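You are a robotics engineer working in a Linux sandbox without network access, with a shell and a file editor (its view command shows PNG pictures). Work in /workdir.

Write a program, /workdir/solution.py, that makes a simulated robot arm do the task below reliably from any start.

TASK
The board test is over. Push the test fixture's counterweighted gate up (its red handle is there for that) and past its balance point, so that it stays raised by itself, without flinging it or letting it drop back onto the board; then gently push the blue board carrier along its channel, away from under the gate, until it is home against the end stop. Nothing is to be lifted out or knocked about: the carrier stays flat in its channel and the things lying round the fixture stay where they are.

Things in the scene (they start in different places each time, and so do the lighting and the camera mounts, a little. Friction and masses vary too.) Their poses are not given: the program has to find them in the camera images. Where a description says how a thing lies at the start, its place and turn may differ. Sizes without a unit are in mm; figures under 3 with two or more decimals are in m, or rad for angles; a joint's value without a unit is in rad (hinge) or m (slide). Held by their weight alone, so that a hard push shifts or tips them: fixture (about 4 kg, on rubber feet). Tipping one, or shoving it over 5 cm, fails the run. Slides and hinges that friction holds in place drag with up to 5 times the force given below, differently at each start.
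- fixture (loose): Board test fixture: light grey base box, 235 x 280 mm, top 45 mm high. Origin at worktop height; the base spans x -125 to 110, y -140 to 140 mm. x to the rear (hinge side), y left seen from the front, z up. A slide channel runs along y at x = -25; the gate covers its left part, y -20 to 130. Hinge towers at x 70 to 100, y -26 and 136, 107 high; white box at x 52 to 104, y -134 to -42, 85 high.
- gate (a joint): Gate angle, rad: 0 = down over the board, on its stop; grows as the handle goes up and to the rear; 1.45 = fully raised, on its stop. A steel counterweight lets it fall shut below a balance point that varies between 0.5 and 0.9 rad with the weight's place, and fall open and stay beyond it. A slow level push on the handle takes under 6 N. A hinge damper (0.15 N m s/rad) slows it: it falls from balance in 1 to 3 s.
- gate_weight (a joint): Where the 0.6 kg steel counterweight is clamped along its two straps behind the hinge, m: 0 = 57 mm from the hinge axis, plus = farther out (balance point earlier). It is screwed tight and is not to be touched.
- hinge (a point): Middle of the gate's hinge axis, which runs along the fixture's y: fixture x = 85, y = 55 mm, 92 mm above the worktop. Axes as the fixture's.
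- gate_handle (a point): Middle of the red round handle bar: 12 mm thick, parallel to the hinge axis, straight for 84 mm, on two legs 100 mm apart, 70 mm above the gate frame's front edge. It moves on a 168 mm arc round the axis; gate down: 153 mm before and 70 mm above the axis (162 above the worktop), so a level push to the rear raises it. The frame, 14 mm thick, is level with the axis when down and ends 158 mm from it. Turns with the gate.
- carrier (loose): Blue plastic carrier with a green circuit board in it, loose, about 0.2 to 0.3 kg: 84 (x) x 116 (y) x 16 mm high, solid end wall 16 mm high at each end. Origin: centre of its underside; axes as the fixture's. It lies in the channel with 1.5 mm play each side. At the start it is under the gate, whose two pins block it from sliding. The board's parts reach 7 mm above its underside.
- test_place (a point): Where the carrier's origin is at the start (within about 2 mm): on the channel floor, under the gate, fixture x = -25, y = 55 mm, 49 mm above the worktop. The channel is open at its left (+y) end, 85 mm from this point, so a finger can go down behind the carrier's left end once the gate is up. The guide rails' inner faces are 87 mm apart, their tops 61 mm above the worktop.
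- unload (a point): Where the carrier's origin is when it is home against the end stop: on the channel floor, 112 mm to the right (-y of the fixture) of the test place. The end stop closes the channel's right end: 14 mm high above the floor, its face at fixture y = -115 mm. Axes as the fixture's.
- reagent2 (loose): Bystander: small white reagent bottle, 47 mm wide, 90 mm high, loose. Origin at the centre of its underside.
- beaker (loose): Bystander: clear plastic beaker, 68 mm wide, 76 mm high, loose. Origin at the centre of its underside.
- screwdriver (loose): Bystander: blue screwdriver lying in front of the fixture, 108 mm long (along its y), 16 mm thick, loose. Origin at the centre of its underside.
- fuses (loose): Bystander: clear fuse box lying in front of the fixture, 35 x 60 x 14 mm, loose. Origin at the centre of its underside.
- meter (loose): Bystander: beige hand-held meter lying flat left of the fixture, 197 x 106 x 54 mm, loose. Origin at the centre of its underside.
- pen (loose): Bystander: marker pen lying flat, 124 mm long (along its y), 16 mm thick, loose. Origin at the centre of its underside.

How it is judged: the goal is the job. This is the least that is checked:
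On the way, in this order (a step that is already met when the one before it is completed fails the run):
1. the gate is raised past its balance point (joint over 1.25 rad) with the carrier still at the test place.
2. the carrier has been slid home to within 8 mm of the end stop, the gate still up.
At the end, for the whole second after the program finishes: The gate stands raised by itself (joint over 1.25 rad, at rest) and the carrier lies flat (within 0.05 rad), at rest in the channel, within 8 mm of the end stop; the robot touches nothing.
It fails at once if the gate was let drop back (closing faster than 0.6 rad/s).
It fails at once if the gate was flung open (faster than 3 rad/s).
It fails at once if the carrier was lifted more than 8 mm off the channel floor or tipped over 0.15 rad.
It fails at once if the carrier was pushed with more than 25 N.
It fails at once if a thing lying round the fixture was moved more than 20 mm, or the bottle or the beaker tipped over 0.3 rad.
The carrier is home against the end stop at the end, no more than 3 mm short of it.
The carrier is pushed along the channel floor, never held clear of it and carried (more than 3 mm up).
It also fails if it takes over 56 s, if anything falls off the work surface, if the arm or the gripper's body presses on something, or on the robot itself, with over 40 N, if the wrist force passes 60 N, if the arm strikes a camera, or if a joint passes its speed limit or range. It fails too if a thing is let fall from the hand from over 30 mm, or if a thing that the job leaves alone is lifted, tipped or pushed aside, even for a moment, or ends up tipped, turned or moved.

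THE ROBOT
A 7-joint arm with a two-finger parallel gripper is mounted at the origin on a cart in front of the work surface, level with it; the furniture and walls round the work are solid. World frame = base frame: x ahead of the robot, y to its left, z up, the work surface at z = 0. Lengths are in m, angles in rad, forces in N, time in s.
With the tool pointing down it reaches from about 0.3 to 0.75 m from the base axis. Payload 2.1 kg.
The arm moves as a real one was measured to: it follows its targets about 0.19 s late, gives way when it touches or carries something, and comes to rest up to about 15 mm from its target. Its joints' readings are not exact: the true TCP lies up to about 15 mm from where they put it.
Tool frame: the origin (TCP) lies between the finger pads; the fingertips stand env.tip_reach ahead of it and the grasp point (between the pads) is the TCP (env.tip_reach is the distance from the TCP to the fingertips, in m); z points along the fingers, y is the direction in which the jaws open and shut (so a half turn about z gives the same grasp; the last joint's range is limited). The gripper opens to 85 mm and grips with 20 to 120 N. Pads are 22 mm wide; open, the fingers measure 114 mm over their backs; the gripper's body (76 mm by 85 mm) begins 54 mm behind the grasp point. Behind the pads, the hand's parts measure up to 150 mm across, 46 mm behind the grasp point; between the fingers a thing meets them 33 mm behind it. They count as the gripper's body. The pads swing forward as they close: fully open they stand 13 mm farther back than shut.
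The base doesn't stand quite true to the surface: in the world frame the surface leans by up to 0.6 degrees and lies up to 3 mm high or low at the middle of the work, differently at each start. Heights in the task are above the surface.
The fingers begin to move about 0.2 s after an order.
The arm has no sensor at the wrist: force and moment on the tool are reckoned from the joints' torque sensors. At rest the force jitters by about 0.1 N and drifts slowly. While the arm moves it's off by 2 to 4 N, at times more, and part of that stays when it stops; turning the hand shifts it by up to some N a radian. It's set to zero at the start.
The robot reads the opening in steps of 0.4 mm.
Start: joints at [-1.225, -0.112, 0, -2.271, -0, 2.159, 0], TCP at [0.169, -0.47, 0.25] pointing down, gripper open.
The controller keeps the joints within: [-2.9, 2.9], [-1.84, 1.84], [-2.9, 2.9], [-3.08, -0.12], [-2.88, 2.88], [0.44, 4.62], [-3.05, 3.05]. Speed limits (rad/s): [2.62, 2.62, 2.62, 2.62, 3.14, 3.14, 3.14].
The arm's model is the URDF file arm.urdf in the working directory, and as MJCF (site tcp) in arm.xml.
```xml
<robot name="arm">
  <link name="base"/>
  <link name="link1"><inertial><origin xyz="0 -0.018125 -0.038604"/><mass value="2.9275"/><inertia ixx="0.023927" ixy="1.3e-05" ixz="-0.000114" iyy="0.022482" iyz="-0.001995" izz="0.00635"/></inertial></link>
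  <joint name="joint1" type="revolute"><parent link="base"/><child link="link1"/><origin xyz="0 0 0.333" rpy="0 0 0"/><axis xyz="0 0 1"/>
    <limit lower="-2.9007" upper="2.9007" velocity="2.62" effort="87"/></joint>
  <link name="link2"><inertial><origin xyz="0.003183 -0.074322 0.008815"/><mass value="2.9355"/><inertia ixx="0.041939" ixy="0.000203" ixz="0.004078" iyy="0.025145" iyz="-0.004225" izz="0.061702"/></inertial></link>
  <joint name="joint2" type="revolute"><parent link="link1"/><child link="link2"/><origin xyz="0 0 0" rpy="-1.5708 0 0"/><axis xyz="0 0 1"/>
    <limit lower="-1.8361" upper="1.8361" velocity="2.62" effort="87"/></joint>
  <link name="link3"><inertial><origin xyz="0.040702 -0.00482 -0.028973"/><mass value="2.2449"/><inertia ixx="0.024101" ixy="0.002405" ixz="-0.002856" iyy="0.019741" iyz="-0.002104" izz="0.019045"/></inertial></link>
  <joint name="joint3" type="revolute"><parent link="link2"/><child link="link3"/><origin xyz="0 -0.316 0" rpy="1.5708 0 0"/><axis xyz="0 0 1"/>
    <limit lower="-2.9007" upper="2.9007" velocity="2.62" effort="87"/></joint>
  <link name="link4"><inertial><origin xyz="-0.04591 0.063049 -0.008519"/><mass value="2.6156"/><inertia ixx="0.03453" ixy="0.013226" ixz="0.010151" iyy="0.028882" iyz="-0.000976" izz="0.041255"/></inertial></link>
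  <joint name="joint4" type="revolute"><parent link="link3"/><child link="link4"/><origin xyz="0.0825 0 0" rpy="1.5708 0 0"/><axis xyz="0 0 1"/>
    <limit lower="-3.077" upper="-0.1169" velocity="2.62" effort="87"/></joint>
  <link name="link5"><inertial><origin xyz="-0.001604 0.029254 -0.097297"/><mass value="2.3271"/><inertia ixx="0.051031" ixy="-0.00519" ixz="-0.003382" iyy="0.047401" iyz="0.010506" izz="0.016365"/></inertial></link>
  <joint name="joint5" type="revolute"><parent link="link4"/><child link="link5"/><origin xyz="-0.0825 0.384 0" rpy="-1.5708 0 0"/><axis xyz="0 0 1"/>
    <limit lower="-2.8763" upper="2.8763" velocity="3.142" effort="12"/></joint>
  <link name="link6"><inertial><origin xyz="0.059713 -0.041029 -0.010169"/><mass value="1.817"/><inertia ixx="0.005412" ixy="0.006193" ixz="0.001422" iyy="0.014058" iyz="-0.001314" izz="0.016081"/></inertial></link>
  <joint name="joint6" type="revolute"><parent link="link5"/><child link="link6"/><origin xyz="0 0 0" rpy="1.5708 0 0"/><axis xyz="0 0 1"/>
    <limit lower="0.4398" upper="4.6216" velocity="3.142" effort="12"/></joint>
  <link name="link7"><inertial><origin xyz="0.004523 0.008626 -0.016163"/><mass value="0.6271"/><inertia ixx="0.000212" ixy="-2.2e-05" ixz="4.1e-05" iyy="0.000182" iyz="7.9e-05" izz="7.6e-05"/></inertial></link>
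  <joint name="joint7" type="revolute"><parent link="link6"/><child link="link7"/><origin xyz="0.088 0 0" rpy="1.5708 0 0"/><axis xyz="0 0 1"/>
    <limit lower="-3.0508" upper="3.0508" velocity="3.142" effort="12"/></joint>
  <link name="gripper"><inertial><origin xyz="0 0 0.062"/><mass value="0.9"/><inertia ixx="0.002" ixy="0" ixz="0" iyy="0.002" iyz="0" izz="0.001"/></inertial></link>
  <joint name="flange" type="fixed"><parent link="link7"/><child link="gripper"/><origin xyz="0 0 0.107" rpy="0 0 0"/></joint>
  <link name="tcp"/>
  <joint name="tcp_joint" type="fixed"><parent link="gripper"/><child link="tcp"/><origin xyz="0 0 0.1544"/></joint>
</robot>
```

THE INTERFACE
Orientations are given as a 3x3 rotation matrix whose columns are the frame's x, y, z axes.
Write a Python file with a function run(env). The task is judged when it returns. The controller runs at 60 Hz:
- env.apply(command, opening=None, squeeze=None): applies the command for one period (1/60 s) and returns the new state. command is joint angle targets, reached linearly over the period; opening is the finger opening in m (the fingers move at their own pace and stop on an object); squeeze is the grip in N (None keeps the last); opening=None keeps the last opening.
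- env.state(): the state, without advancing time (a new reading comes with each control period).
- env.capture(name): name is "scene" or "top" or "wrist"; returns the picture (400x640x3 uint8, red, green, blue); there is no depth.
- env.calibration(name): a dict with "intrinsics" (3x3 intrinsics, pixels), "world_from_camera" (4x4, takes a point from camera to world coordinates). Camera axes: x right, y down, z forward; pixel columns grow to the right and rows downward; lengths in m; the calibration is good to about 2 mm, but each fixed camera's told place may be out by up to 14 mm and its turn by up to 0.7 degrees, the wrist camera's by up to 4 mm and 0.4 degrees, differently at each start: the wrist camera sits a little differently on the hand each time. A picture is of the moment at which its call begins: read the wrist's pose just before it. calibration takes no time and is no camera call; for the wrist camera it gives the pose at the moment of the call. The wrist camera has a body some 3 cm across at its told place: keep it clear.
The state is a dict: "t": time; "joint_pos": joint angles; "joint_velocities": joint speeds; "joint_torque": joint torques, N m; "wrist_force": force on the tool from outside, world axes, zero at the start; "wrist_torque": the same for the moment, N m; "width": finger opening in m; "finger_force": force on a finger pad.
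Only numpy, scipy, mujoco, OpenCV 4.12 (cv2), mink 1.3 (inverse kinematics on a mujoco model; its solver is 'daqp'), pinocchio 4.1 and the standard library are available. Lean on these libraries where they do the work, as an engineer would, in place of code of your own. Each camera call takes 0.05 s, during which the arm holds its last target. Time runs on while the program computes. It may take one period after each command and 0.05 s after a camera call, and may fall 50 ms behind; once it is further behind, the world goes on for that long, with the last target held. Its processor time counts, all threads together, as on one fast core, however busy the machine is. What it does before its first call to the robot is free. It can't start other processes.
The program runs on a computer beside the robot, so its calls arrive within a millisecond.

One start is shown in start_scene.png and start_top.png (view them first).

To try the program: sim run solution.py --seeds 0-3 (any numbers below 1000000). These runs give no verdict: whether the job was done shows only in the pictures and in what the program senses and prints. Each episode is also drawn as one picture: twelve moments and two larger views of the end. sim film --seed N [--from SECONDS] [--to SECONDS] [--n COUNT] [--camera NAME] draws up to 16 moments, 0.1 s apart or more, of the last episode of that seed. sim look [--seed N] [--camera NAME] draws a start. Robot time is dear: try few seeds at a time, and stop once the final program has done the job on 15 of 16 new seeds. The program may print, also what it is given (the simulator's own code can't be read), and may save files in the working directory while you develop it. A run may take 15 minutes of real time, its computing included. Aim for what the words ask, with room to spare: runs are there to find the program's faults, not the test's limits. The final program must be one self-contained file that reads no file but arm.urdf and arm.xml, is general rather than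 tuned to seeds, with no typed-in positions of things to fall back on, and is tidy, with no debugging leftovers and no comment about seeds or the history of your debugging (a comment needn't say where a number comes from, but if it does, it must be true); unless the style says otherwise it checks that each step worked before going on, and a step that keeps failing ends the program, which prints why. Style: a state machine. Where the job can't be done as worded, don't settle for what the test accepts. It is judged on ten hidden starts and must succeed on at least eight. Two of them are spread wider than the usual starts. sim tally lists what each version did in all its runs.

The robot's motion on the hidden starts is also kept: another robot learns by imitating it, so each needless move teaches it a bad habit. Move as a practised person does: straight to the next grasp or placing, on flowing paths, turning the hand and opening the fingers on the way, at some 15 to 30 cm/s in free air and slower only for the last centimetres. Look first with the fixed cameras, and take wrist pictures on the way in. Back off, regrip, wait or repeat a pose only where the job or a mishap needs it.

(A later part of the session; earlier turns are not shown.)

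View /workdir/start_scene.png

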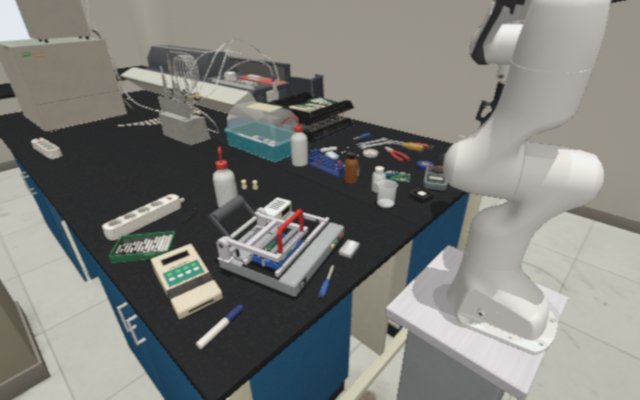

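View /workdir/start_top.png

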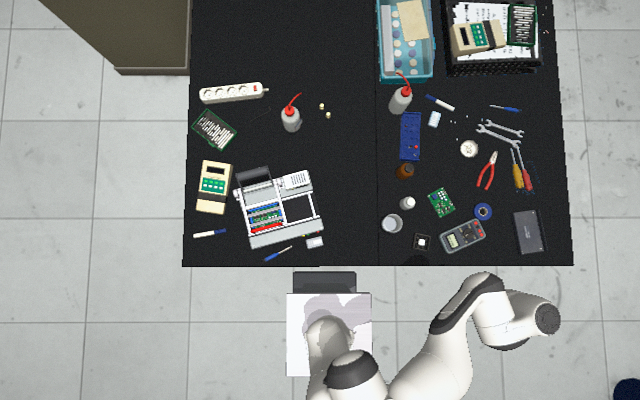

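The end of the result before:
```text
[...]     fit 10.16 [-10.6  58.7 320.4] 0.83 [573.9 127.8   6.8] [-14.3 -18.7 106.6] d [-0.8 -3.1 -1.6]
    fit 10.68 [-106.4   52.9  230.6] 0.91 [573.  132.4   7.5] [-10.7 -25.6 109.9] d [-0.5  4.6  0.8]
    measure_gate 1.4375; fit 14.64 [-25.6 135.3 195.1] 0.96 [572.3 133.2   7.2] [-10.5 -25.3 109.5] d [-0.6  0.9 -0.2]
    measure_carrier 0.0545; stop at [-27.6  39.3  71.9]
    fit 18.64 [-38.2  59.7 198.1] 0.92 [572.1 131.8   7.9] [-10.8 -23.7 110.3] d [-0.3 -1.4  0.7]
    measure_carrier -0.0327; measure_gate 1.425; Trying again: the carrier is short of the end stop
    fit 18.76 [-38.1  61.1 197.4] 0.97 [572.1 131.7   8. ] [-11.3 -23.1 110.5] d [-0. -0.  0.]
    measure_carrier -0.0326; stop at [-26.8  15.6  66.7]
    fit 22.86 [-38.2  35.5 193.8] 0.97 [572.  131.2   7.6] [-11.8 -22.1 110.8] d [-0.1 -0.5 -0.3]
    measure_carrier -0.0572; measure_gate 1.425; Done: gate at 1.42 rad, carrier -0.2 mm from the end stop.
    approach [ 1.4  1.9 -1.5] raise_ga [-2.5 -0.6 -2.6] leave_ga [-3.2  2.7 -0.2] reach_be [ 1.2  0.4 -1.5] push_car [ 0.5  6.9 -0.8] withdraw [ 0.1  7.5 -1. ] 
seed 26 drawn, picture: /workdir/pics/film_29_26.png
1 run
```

```bash
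cd /workdir; python -m pyflakes solution.py 2>/dev/null; awk 'length>122{print FILENAME": "FNR}' solution.py; sed -n '/^class Job/,$p' solution.py; sim run solution.py --seeds 100-115 | grep -v printed
```

```text
solution.py: 537
class Job:
    def __init__(self, env):
        self.env = env
        self.model = FixtureModel()
        self.motion = None
        self.fixed_frames = {}          # the fixture's frame as each fixed camera sees it
        self.carrier = TEST_Y
        self.tip_height = TIP_HEIGHT
        self.setbacks = Counter()

    def retry(self, reason, state):
        self.setbacks[reason] += 1
        if self.setbacks[reason] >= ATTEMPTS:
            raise Failure("%s, %d times" % (reason, ATTEMPTS))
        print("Trying again:", reason)
        return state

    def picture(self, camera):
        calibration = self.env.calibration(camera)
        hand_step = None
        if camera == "wrist":
            hand_step = self.motion.arm.tool() @ np.linalg.inv(self.motion.arm.tool(ago=PERIOD))
        return Picture(self.env.capture(camera), calibration, hand_step)

    def look(self, gate, spread, search=0):
        """Refine the fixture's frame from a wrist picture. Returns the picture, or None if it does not fit."""
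        picture = self.picture("wrist")
        frame, share = fit_fixture(self.model, picture, self.motion.frame, gate, self.carrier, spread, search)
        if share < GOOD_FIT:
            return None
        self.motion.frame = frame
        return picture

    def gate_from_fixed_cameras(self):
        for camera, frame in self.fixed_frames.items():
            angle = measure_gate(self.picture(camera), frame)
            if angle is not None:
                return angle
        return None

    def on_handle(self, gate):
        """The path point with the pads' edges against the handle."""
        # Tilted fingers push upwards at first; the tilt also keeps the arm from folding up or stretching out.
        distance = np.hypot(*self.motion.first_frame[:2, 3])
        tilts = np.interp(distance, [0.44, 0.52], [0.12, 0.32]), np.interp(distance, [0.6, 0.7], [0.1, 0.35])
        tilt = np.interp(gate, [GATE_DOWN, GATE_LEAVE], tilts)
        return np.r_[handle_point(gate) - (HANDLE_RADIUS + PAD_HALF_WIDTH) * np.array([np.cos(tilt), 0, np.sin(tilt)]),
                     tilt, 0]

    def in_channel(self, y):
        """The path point with the fingertips just over the channel floor."""
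        reach = self.env.tip_reach * np.cos(CARRIER_TILT) + PAD_HALF_WIDTH * np.sin(CARRIER_TILT)
        return offset(CHANNEL_X - self.env.tip_reach * np.sin(CARRIER_TILT), y, FLOOR_Z + self.tip_height + reach, CARRIER_TILT)

    def behind_carrier(self):
        return self.in_channel(self.carrier + CARRIER_HALF + FINGER_BACK + 0.011)

    def rise_to(self, z):
        """After a mishap: stop, and go straight up."""
        self.motion.halt()
        self.motion.arm.integrating = True
        self.motion.plan([self.motion.lead + offset(z=max(z - self.motion.lead[2], 0))], 0.12)
        self.motion.run(linger=0.5)

    # The states, in their usual order.
    def locate(self):
        frame, share = search_fixture(self.model, self.picture("top"))
        if share < GOOD_FIT:
            return self.retry("the top camera does not show the fixture", self.locate)
        self.fixed_frames["top"] = frame
        from_scene, share = fit_fixture(self.model, self.picture("scene"), frame, GATE_DOWN, TEST_Y, FIXED_SPREAD, 18)
        if share >= GOOD_FIT:
            self.fixed_frames["scene"] = from_scene
        middle = np.mean([seen[:2, 3] for seen in self.fixed_frames.values()], axis=0)
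        self.motion = Motion(self.env, pose(turn("z", np.arctan2(frame[1, 0], frame[0, 0])), (*middle, 0)))
        return self.approach_handle

    def approach_handle(self):
        """Swing in over the bench, dip in front of the handle and meet it on the way up."""
        motion, start, goal = self.motion, self.motion.lead, self.on_handle(GATE_DOWN)
        dip = goal + offset(x=-0.027, z=-0.016)
        swing = bezier(start, start + 0.45 * (goal - start) + offset(x=0.05, z=0.08, tilt=-0.1),
                       goal + offset(x=-0.03, y=-0.01, z=0.2, tilt=-0.1), dip + offset(x=-0.03, z=0.008), dip)
        motion.plan(swing, FREE_SPEED, first=0.1, last=0.07, acceleration=0.25)
        motion.run(until=lambda: motion.remaining() < 0.17)
        first = self.look(GATE_DOWN, FIRST_WRIST_SPREAD, search=50)
        motion.run(until=lambda: motion.remaining() < 0.05)
        spread, search = (SECOND_WRIST_SPREAD, 12) if first else (FIRST_WRIST_SPREAD, 70)
        if not (self.look(GATE_DOWN, spread, search) or first):
            self.rise_to(0.3)
            return self.retry("the wrist camera does not show the fixture", self.approach_handle)
        motion.run()
        motion.plan(bezier(dip, goal + offset(x=-0.016, z=-0.019), goal), 0.07, last=0.04, acceleration=0.1)
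        motion.run()
        return self.raise_gate

    def raise_gate(self):
        """Follow the handle's arc well past the balance point."""
        arc = [self.on_handle(gate) for gate in np.linspace(GATE_DOWN, GATE_LEAVE, 60)]
        self.motion.plan(arc, 0.18, first=0.04, last=0.15, acceleration=0.2)
        self.motion.run()
        return self.leave_gate

    def leave_gate(self):
        """Lift off the handle and over the gate's edge, making sure that the gate stands."""
        motion, start, goal = self.motion, self.motion.lead, self.behind_carrier()
        path = bezier(start, start + offset(x=0.04, z=0.01), start + offset(x=0.02, y=0.02, z=0.11),
                      goal + offset(x=-0.02, z=0.3), goal + offset(z=0.13), goal)
        motion.plan(path, 0.23, first=0.13, last=0.04, acceleration=0.25)
        motion.run(until=lambda: motion.progress > 0.11)
        gate = measure_gate(self.picture("wrist"), motion.frame)
        return self.reach_behind_carrier if gate is not None and gate > GATE_RAISED else self.recheck_gate

    def reach_behind_carrier(self):
        """Go on along the planned path, down behind the carrier's left end."""
        motion = self.motion
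        motion.run(until=lambda: motion.position()[2] < 0.21)
        picture = self.look(GATE_STOP, CLOSE_WRIST_SPREAD, search=12)
        carrier = measure_carrier(picture, motion.frame) if picture else None
        if carrier is None:
            self.rise_to(0.24)
            return self.retry("the wrist camera does not show the carrier", self.return_to_carrier)
        if carrier - self.carrier > 0.005:
            self.carrier = carrier
            return self.retry("the carrier's end lies in the fingers' way", self.return_to_carrier)
        free = motion.force()
        if motion.run(until=lambda: motion.force()[2] - free[2] > 8):
            self.rise_to(0.24)
            return self.retry("the fingers met something on the way down", self.return_to_carrier)
        return self.push_carrier

    def push_carrier(self):
        """Slide the carrier along, slowly at first and at last, until the end stop is felt."""
        motion = self.motion
        home = HOME_Y + CARRIER_HALF + TIP_BACK
        slow_from = home + FINGER_BACK - TIP_BACK + 0.008
        sliding_forces = deque(maxlen=30)

        def blocked():
            position, force = motion.position(), motion.force()
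            near_stop = position[1] <= slow_from
            if not (near_stop and sliding_forces):
                sliding_forces.append(force[1])
            # Where the fingers rest on the floor or on the carrier's wall, give way rather than press.
            excess = position[2] - motion.points[-1, 2]
            if force[2] > 3 and 0 < excess < 0.004 and motion.points[-1, 2] < self.in_channel(0)[2] + 0.004:
                motion.points[:, 2] += 0.1 * excess
            return force[1] - np.median(sliding_forces) > (STOP_FORCE if near_stop else 2 * STOP_FORCE)

        motion.plan([self.in_channel(min(slow_from, motion.lead[1]))], 0.1, first=0.035, last=0.025, acceleration=0.12)
        if not motion.run(until=blocked):
            motion.arm.integrating = False      # so that the arm stays soft against the stop
            motion.plan([motion.lead + offset(y=home - 0.016 - motion.lead[1])], 0.025)
            motion.run(until=blocked, linger=0.5)
        motion.halt()
        return self.withdraw

    def withdraw(self):
        """Ease off the carrier and rise to where the wrist camera sees the whole channel."""
        motion = self.motion
        free = motion.lead + offset(y=motion.position()[1] + 0.006 - motion.lead[1])
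        motion.plan(bezier(free, free + offset(y=0.02), free + offset(y=0.018, z=0.04),
                           free + offset(x=-0.01, y=0.015, z=0.125)), 0.18, first=0.05, last=0.08)
        motion.run(until=lambda: motion.progress > 0.05)
        motion.arm.integrating = True
        motion.run(linger=0.5)
        return self.inspect

    def inspect(self):
        self.carrier = HOME_Y
        picture = self.look(GATE_STOP, CLOSE_WRIST_SPREAD, search=12)
        carrier = measure_carrier(picture, self.motion.frame) if picture else None
        if carrier is None:
            return self.retry("the carrier's final place is not to be seen", self.inspect)
        self.carrier = carrier
        gate = self.gate_from_fixed_cameras()
        if gate is None:
            return self.retry("the gate's final angle is not to be seen", self.inspect)
        if gate < GATE_RAISED:
            raise Failure("the gate has come down again, to %.2f rad" % gate)
        if carrier - HOME_Y > HOME_TOLERANCE:
            if carrier - HOME_Y > 0.012:            # the fingertips passed over it
                self.tip_height -= 0.004
            return self.retry("the carrier is short of the end stop", self.return_to_carrier)
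        print("Done: gate at %.2f rad, carrier %.1f mm from the end stop." % (gate, 1000 * (carrier - HOME_Y)))
        return None

    # The states that follow a mishap.
    def recheck_gate(self):
        """Wait clear of the gate until it has settled on one of its stops, and go on from there."""
        self.rise_to(0.34)
        self.motion.run(linger=2.5)
        gate = self.gate_from_fixed_cameras()
        if gate is None:
            return self.retry("the gate's angle is not to be seen", self.recheck_gate)
        if gate > GATE_RAISED:
            return self.return_to_carrier
        if gate > 0.1:
            return self.retry("the gate stands part-way up", self.recheck_gate)
        return self.retry("the gate did not stay up", self.approach_handle)

    def return_to_carrier(self):
        start, goal = self.motion.lead, self.behind_carrier()
        over = goal + offset(z=max(start[2] - goal[2], 0.1))
        self.motion.plan(bezier(start, over, over, goal), 0.15, first=0.08, last=0.04, acceleration=0.2)
        return self.reach_behind_carrier


def run(env):
    job = Job(env)
    state = job.locate
    try:
        while state:
            state = state()
    except Failure as failure:
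        print("Stopped in %s: %s." % (state.__name__, failure))
        if job.motion:
            job.motion.force_limit = np.inf
            job.rise_to(job.motion.position()[2] + 0.05)
seed 100: ran (13.5 s)
  peaks (forces smoothed over 0.04 s; joint_speed as a share of its limit): {'wrist_N': 7.08, 'joint_speed': 0.35}
    Done: gate at 1.44 rad, carrier -0.8 mm from the end stop.
seed 101: ran (13.15 s)
  peaks (forces smoothed over 0.04 s; joint_speed as a share of its limit): {'wrist_N': 7.76, 'joint_speed': 0.32}
    Done: gate at 1.42 rad, carrier -0.3 mm from the end stop.
seed 102: ran (13.33 s)
  peaks (forces smoothed over 0.04 s; joint_speed as a share of its limit): {'wrist_N': 6.43, 'joint_speed': 0.33}
    Done: gate at 1.44 rad, carrier -0.2 mm from the end stop.
seed 103: ran (13.09 s, 0.06 s of it while the program computed)
  peaks (forces smoothed over 0.04 s; joint_speed as a share of its limit): {'wrist_N': 7.61, 'joint_speed': 0.39}
    Done: gate at 1.42 rad, carrier -0.6 mm from the end stop.
seed 104: ran (13.2 s)
  peaks (forces smoothed over 0.04 s; joint_speed as a share of its limit): {'wrist_N': 6.42, 'joint_speed': 0.32}
    Done: gate at 1.44 rad, carrier 0.0 mm from the end stop.
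seed 105: ran (13.07 s)
  peaks (forces smoothed over 0.04 s; joint_speed as a share of its limit): {'wrist_N': 6.52, 'joint_speed': 0.33}
    Done: gate at 1.44 rad, carrier -0.5 mm from the end stop.
seed 106: ran (12.98 s)
  peaks (forces smoothed over 0.04 s; joint_speed as a share of its limit): {'wrist_N': 7.19, 'joint_speed': 0.36}
    Done: gate at 1.42 rad, carrier -0.3 mm from the end stop.
seed 107: ran (12.93 s)
  peaks (forces smoothed over 0.04 s; joint_speed as a share of its limit): {'wrist_N': 6.52, 'joint_speed': 0.32}
    Done: gate at 1.42 rad, carrier -0.5 mm from the end stop.
seed 108: ran (12.78 s)
  peaks (forces smoothed over 0.04 s; joint_speed as a share of its limit): {'wrist_N': 6.6, 'joint_speed': 0.33}
    Done: gate at 1.42 rad, carrier -0.9 mm from the end stop.
seed 109: ran (13.35 s)
  peaks (forces smoothed over 0.04 s; joint_speed as a share of its limit): {'wrist_N': 5.58, 'joint_speed': 0.36}
    Done: gate at 1.42 rad, carrier -0.2 mm from the end stop.
seed 110: ran (13.12 s)
  peaks (forces smoothed over 0.04 s; joint_speed as a share of its limit): {'wrist_N': 7.2, 'joint_speed': 0.37}
    Done: gate at 1.42 rad, carrier -0.3 mm from the end stop.
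seed 111: ran (12.85 s)
  peaks (forces smoothed over 0.04 s; joint_speed as a share of its limit): {'wrist_N': 7.1, 'joint_speed': 0.32}
    Done: gate at 1.44 rad, carrier -0.4 mm from the end stop.
seed 112: ran (13.42 s)
  peaks (forces smoothed over 0.04 s; joint_speed as a share of its limit): {'wrist_N': 6.61, 'joint_speed': 0.34}
    Done: gate at 1.42 rad, carrier 0.2 mm from the end stop.
seed 113: ran (12.82 s)
  peaks (forces smoothed over 0.04 s; joint_speed as a share of its limit): {'wrist_N': 6.94, 'joint_speed': 0.37}
    Done: gate at 1.42 rad, carrier -0.4 mm from the end stop.
seed 114: ran (12.65 s)
  peaks (forces smoothed over 0.04 s; joint_speed as a share of its limit): {'wrist_N': 6.05, 'joint_speed': 0.37}
    Done: gate at 1.44 rad, carrier -0.4 mm from the end stop.
seed 115: ran (12.98 s)
  peaks (forces smoothed over 0.04 s; joint_speed as a share of its limit): {'wrist_N': 9.23, 'joint_speed': 0.32}
    Done: gate at 1.44 rad, carrier -0.4 mm from the end stop.
seed 100 drawn, picture: /workdir/pics/film_45_100.png
seed 101 drawn, picture: /workdir/pics/film_45_101.png
seed 102 drawn, picture: /workdir/pics/film_45_102.png
seed 103 drawn, picture: /workdir/pics/film_45_103.png
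seed 104 drawn, picture: /workdir/pics/film_45_104.png
seed 105 drawn, picture: /workdir/pics/film_45_105.png
seed 106 drawn, picture: /workdir/pics/film_45_106.png
seed 107 drawn, picture: /workdir/pics/film_45_107.png
seed 108 drawn, picture: /workdir/pics/film_45_108.png
seed 109 drawn, picture: /workdir/pics/film_45_109.png
seed 110 drawn, picture: /workdir/pics/film_45_110.png
seed 111 drawn, picture: /workdir/pics/film_45_111.png
seed 112 drawn, picture: /workdir/pics/film_45_112.png
seed 113 drawn, picture: /workdir/pics/film_45_113.png
seed 114 drawn, picture: /workdir/pics/film_45_114.png
seed 115 drawn, picture: /workdir/pics/film_45_115.png
16 run
```

```bash
cd /workdir; python - <<'E'
import cv2,numpy as np
A=[];B=[]
for s in range(100,116):
    im=cv2.imread(f'pics/film_45_{s}.png')
    A.append(np.hstack([cv2.resize(im[675:,:600],(280,210),interpolation=cv2.INTER_AREA),im[785:995,760:980]]))
    d=cv2.absdiff(im[:225,:300],im[450:675,900:]); B.append(cv2.resize(np.clip(d.astype(int)*3+im[:225,:300]//4,0,255).astype(np.uint8)[50:200,40:240],(500,375)))
for n,L in (('a',A),('b',B)): cv2.imwrite(n+'.png',np.vstack([np.hstack(L[i:i+4]) for i in range(0,16,4)]))
E
sim tally
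```

View /workdir/a.png

View /workdir/b.png

```text
version 1, probe.py: 12 runs, on seeds 0-11; peak wrist force 0 N, highest fall 0 mm, largest shift of a thing to be left alone 0 mm
version 2, probe2.py: 1 runs, on seeds 2; peak wrist force 1 N, highest fall 0 mm, largest shift of a thing to be left alone 0 mm
version 3, dev0.py: 1 runs, on seeds 2; peak wrist force 17 N, highest fall 0 mm, largest shift of a thing to be left alone 0 mm
version 4, dev.py: 2 runs, on seeds 2-3; peak wrist force 15 N, highest fall 0 mm, largest shift of a thing to be left alone 0 mm
version 5, dev.py: 1 runs, on seeds 2; peak wrist force 15 N, highest fall 0 mm, largest shift of a thing to be left alone 0 mm
version 6, dev.py: 1 runs, on seeds 2; peak wrist force 8 N, highest fall 0 mm, largest shift of a thing to be left alone 0 mm
version 7, dev.py: 3 runs, on seeds 3,7,9; peak wrist force 8 N, highest fall 0 mm, largest shift of a thing to be left alone 0 mm
version 8, dev.py: 6 runs, on seeds 20-25; peak wrist force 8 N, highest fall 0 mm, largest shift of a thing to be left alone 0 mm
version 9, dev.py: 1 runs, on seeds 26; peak wrist force 5 N, highest fall 0 mm, largest shift of a thing to be left alone 0 mm
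version 10, dev.py: 1 runs, on seeds 26; peak wrist force 6 N, highest fall 0 mm, largest shift of a thing to be left alone 0 mm
version 11, solution.py as it stands: 16 runs, on seeds 100-115; peak wrist force 9 N, highest fall 0 mm, largest shift of a thing to be left alone 0 mm
```

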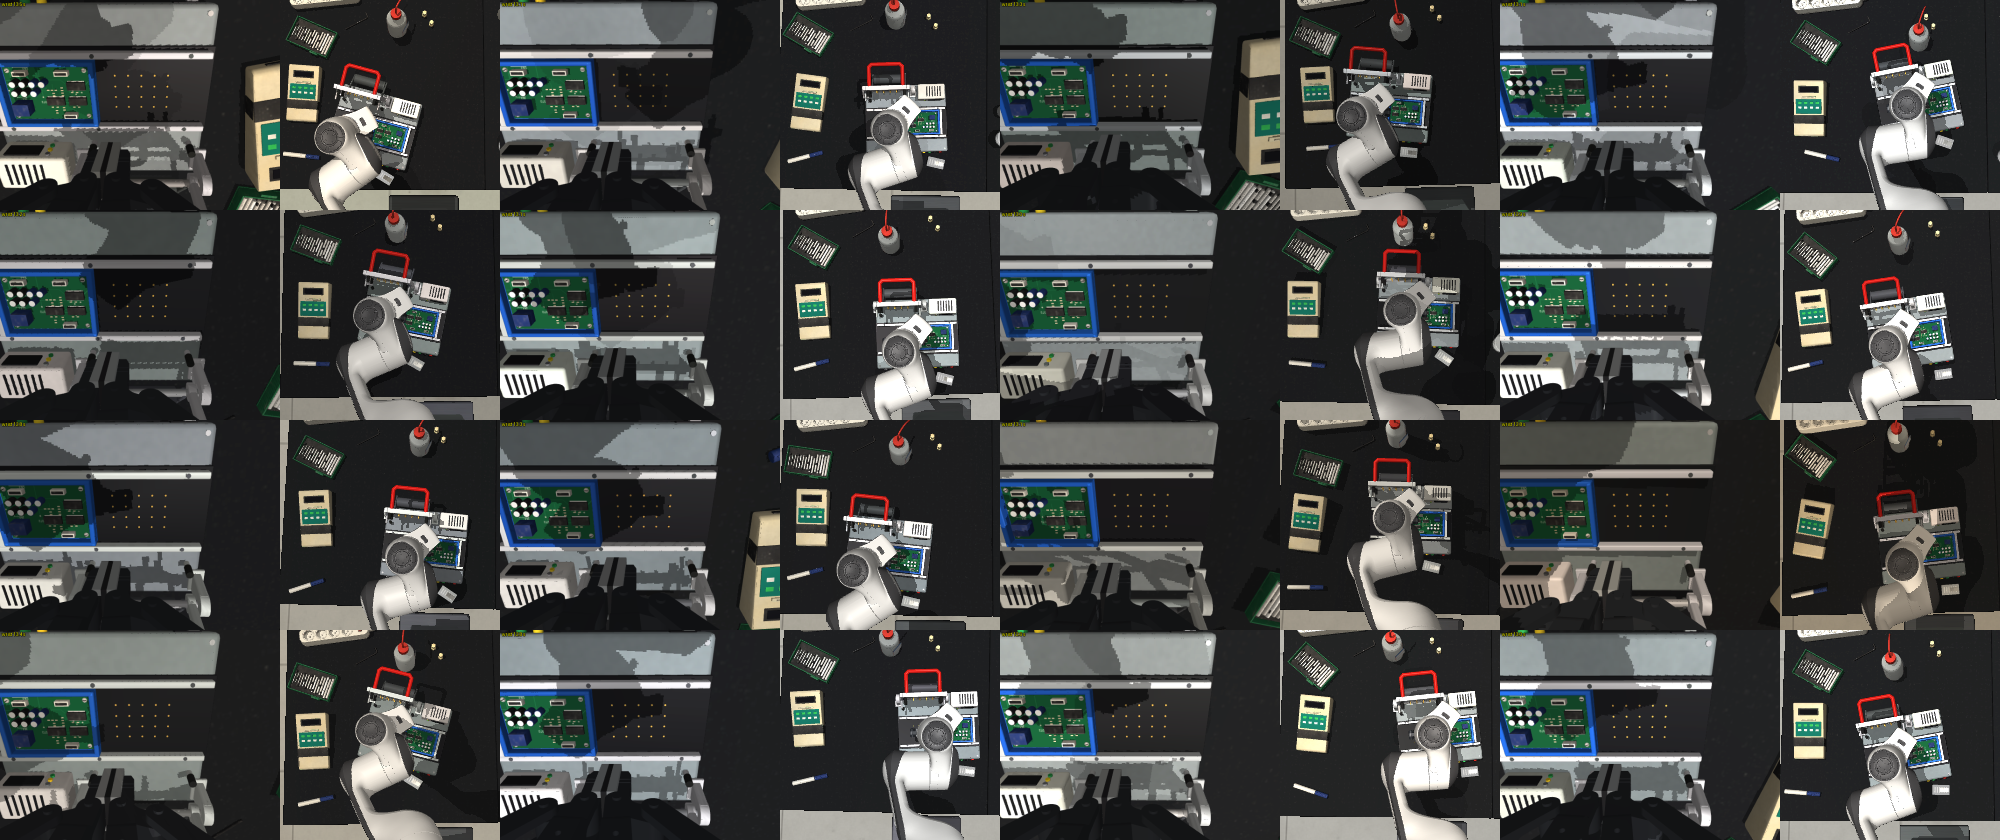

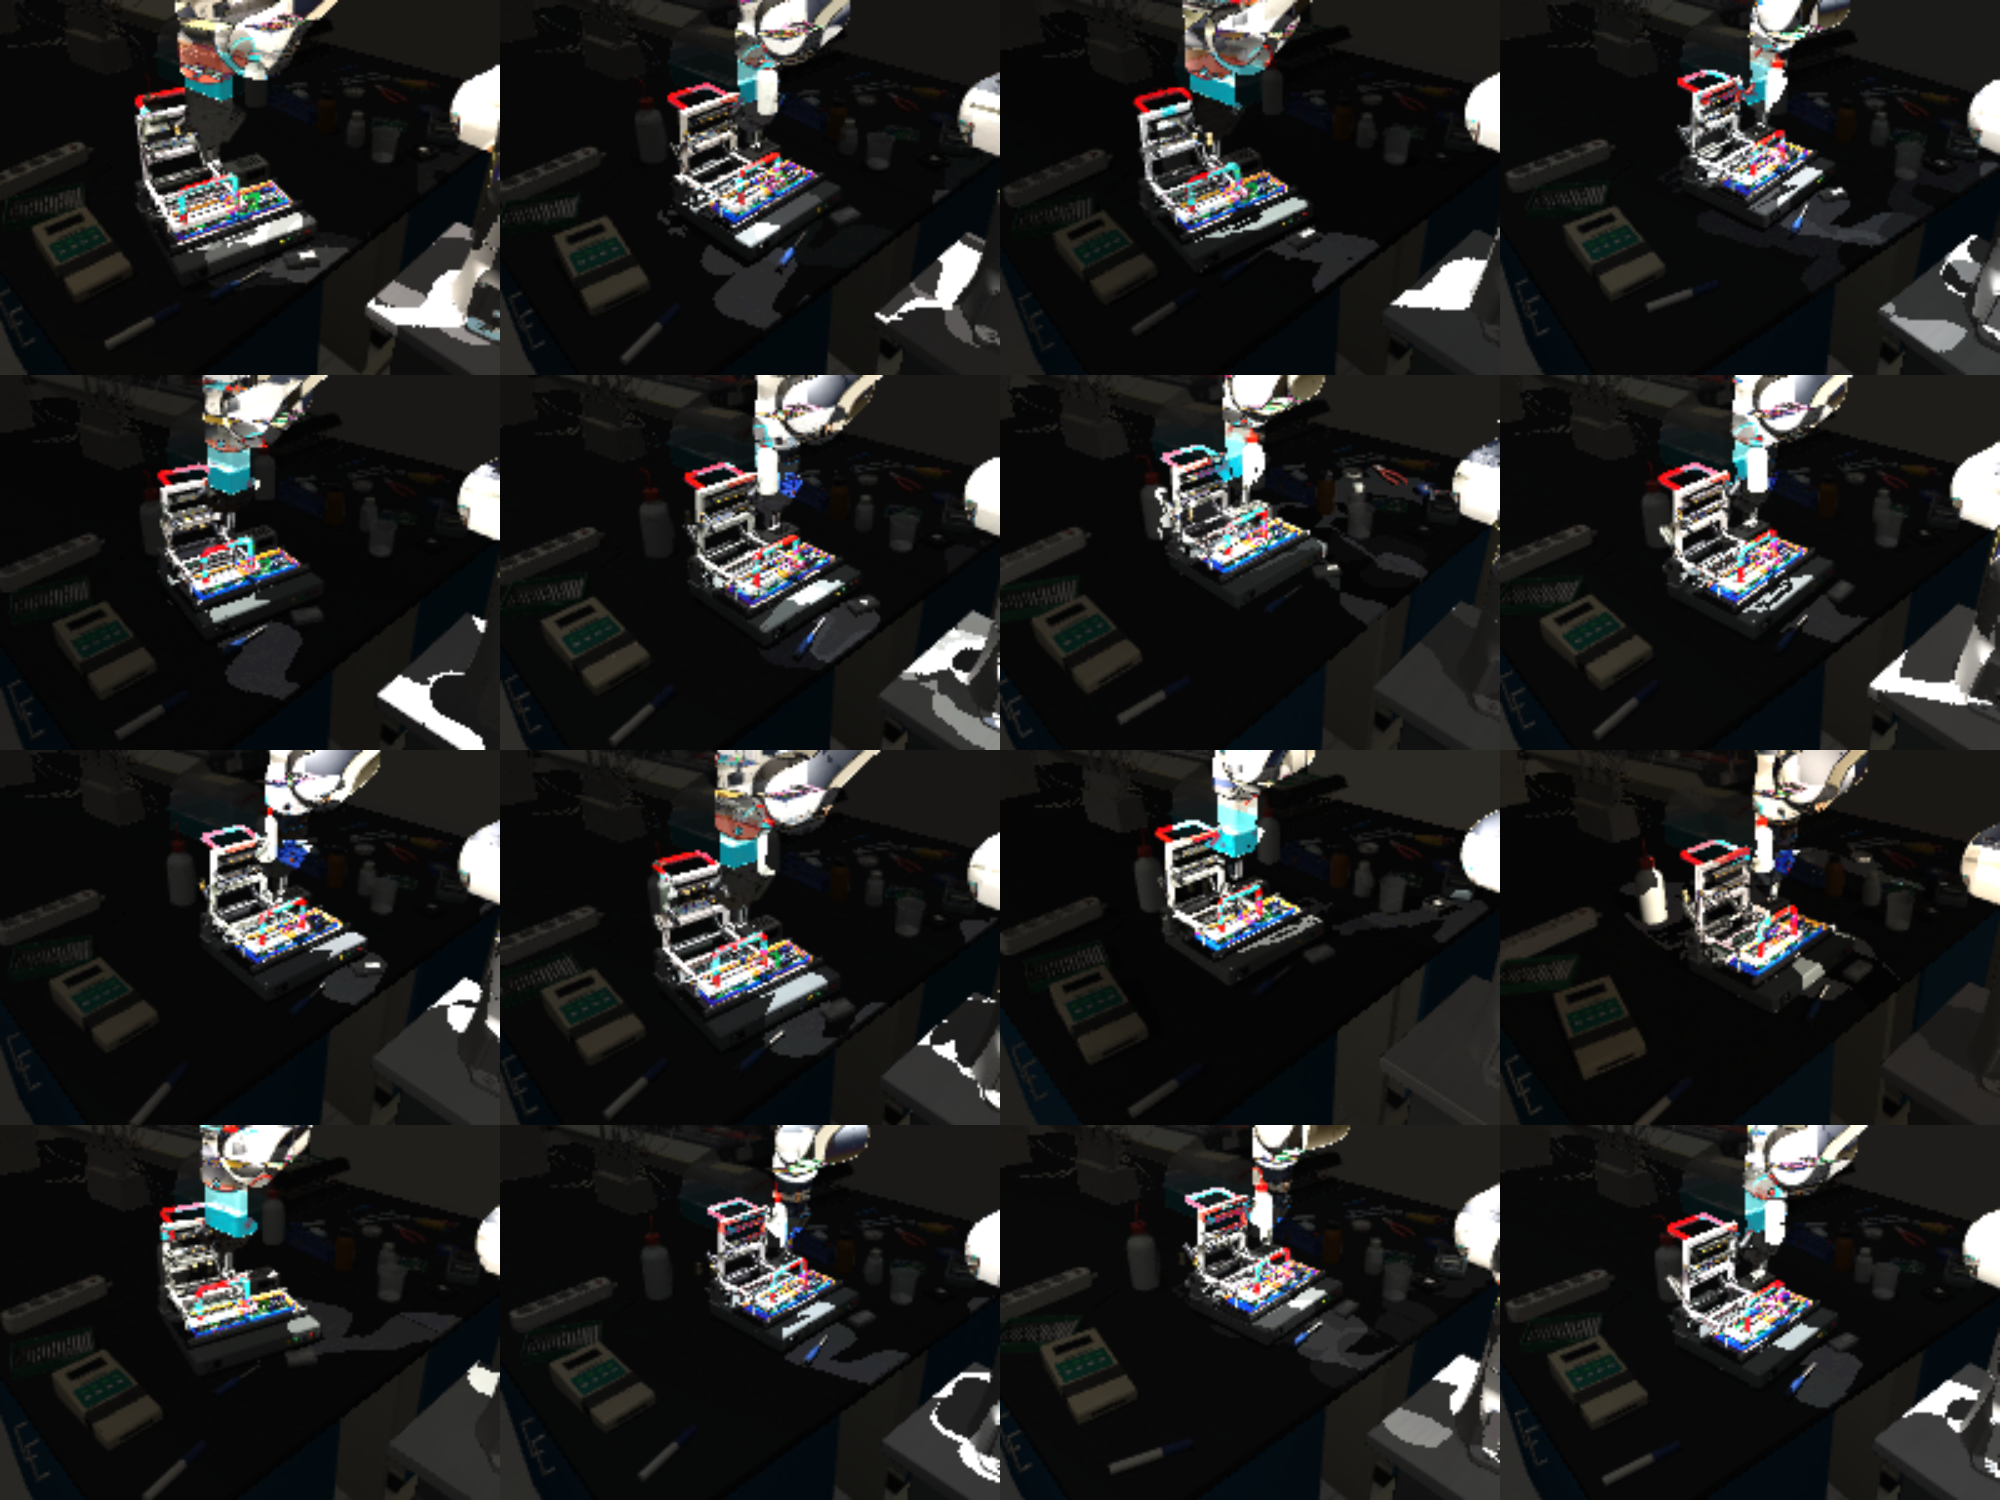

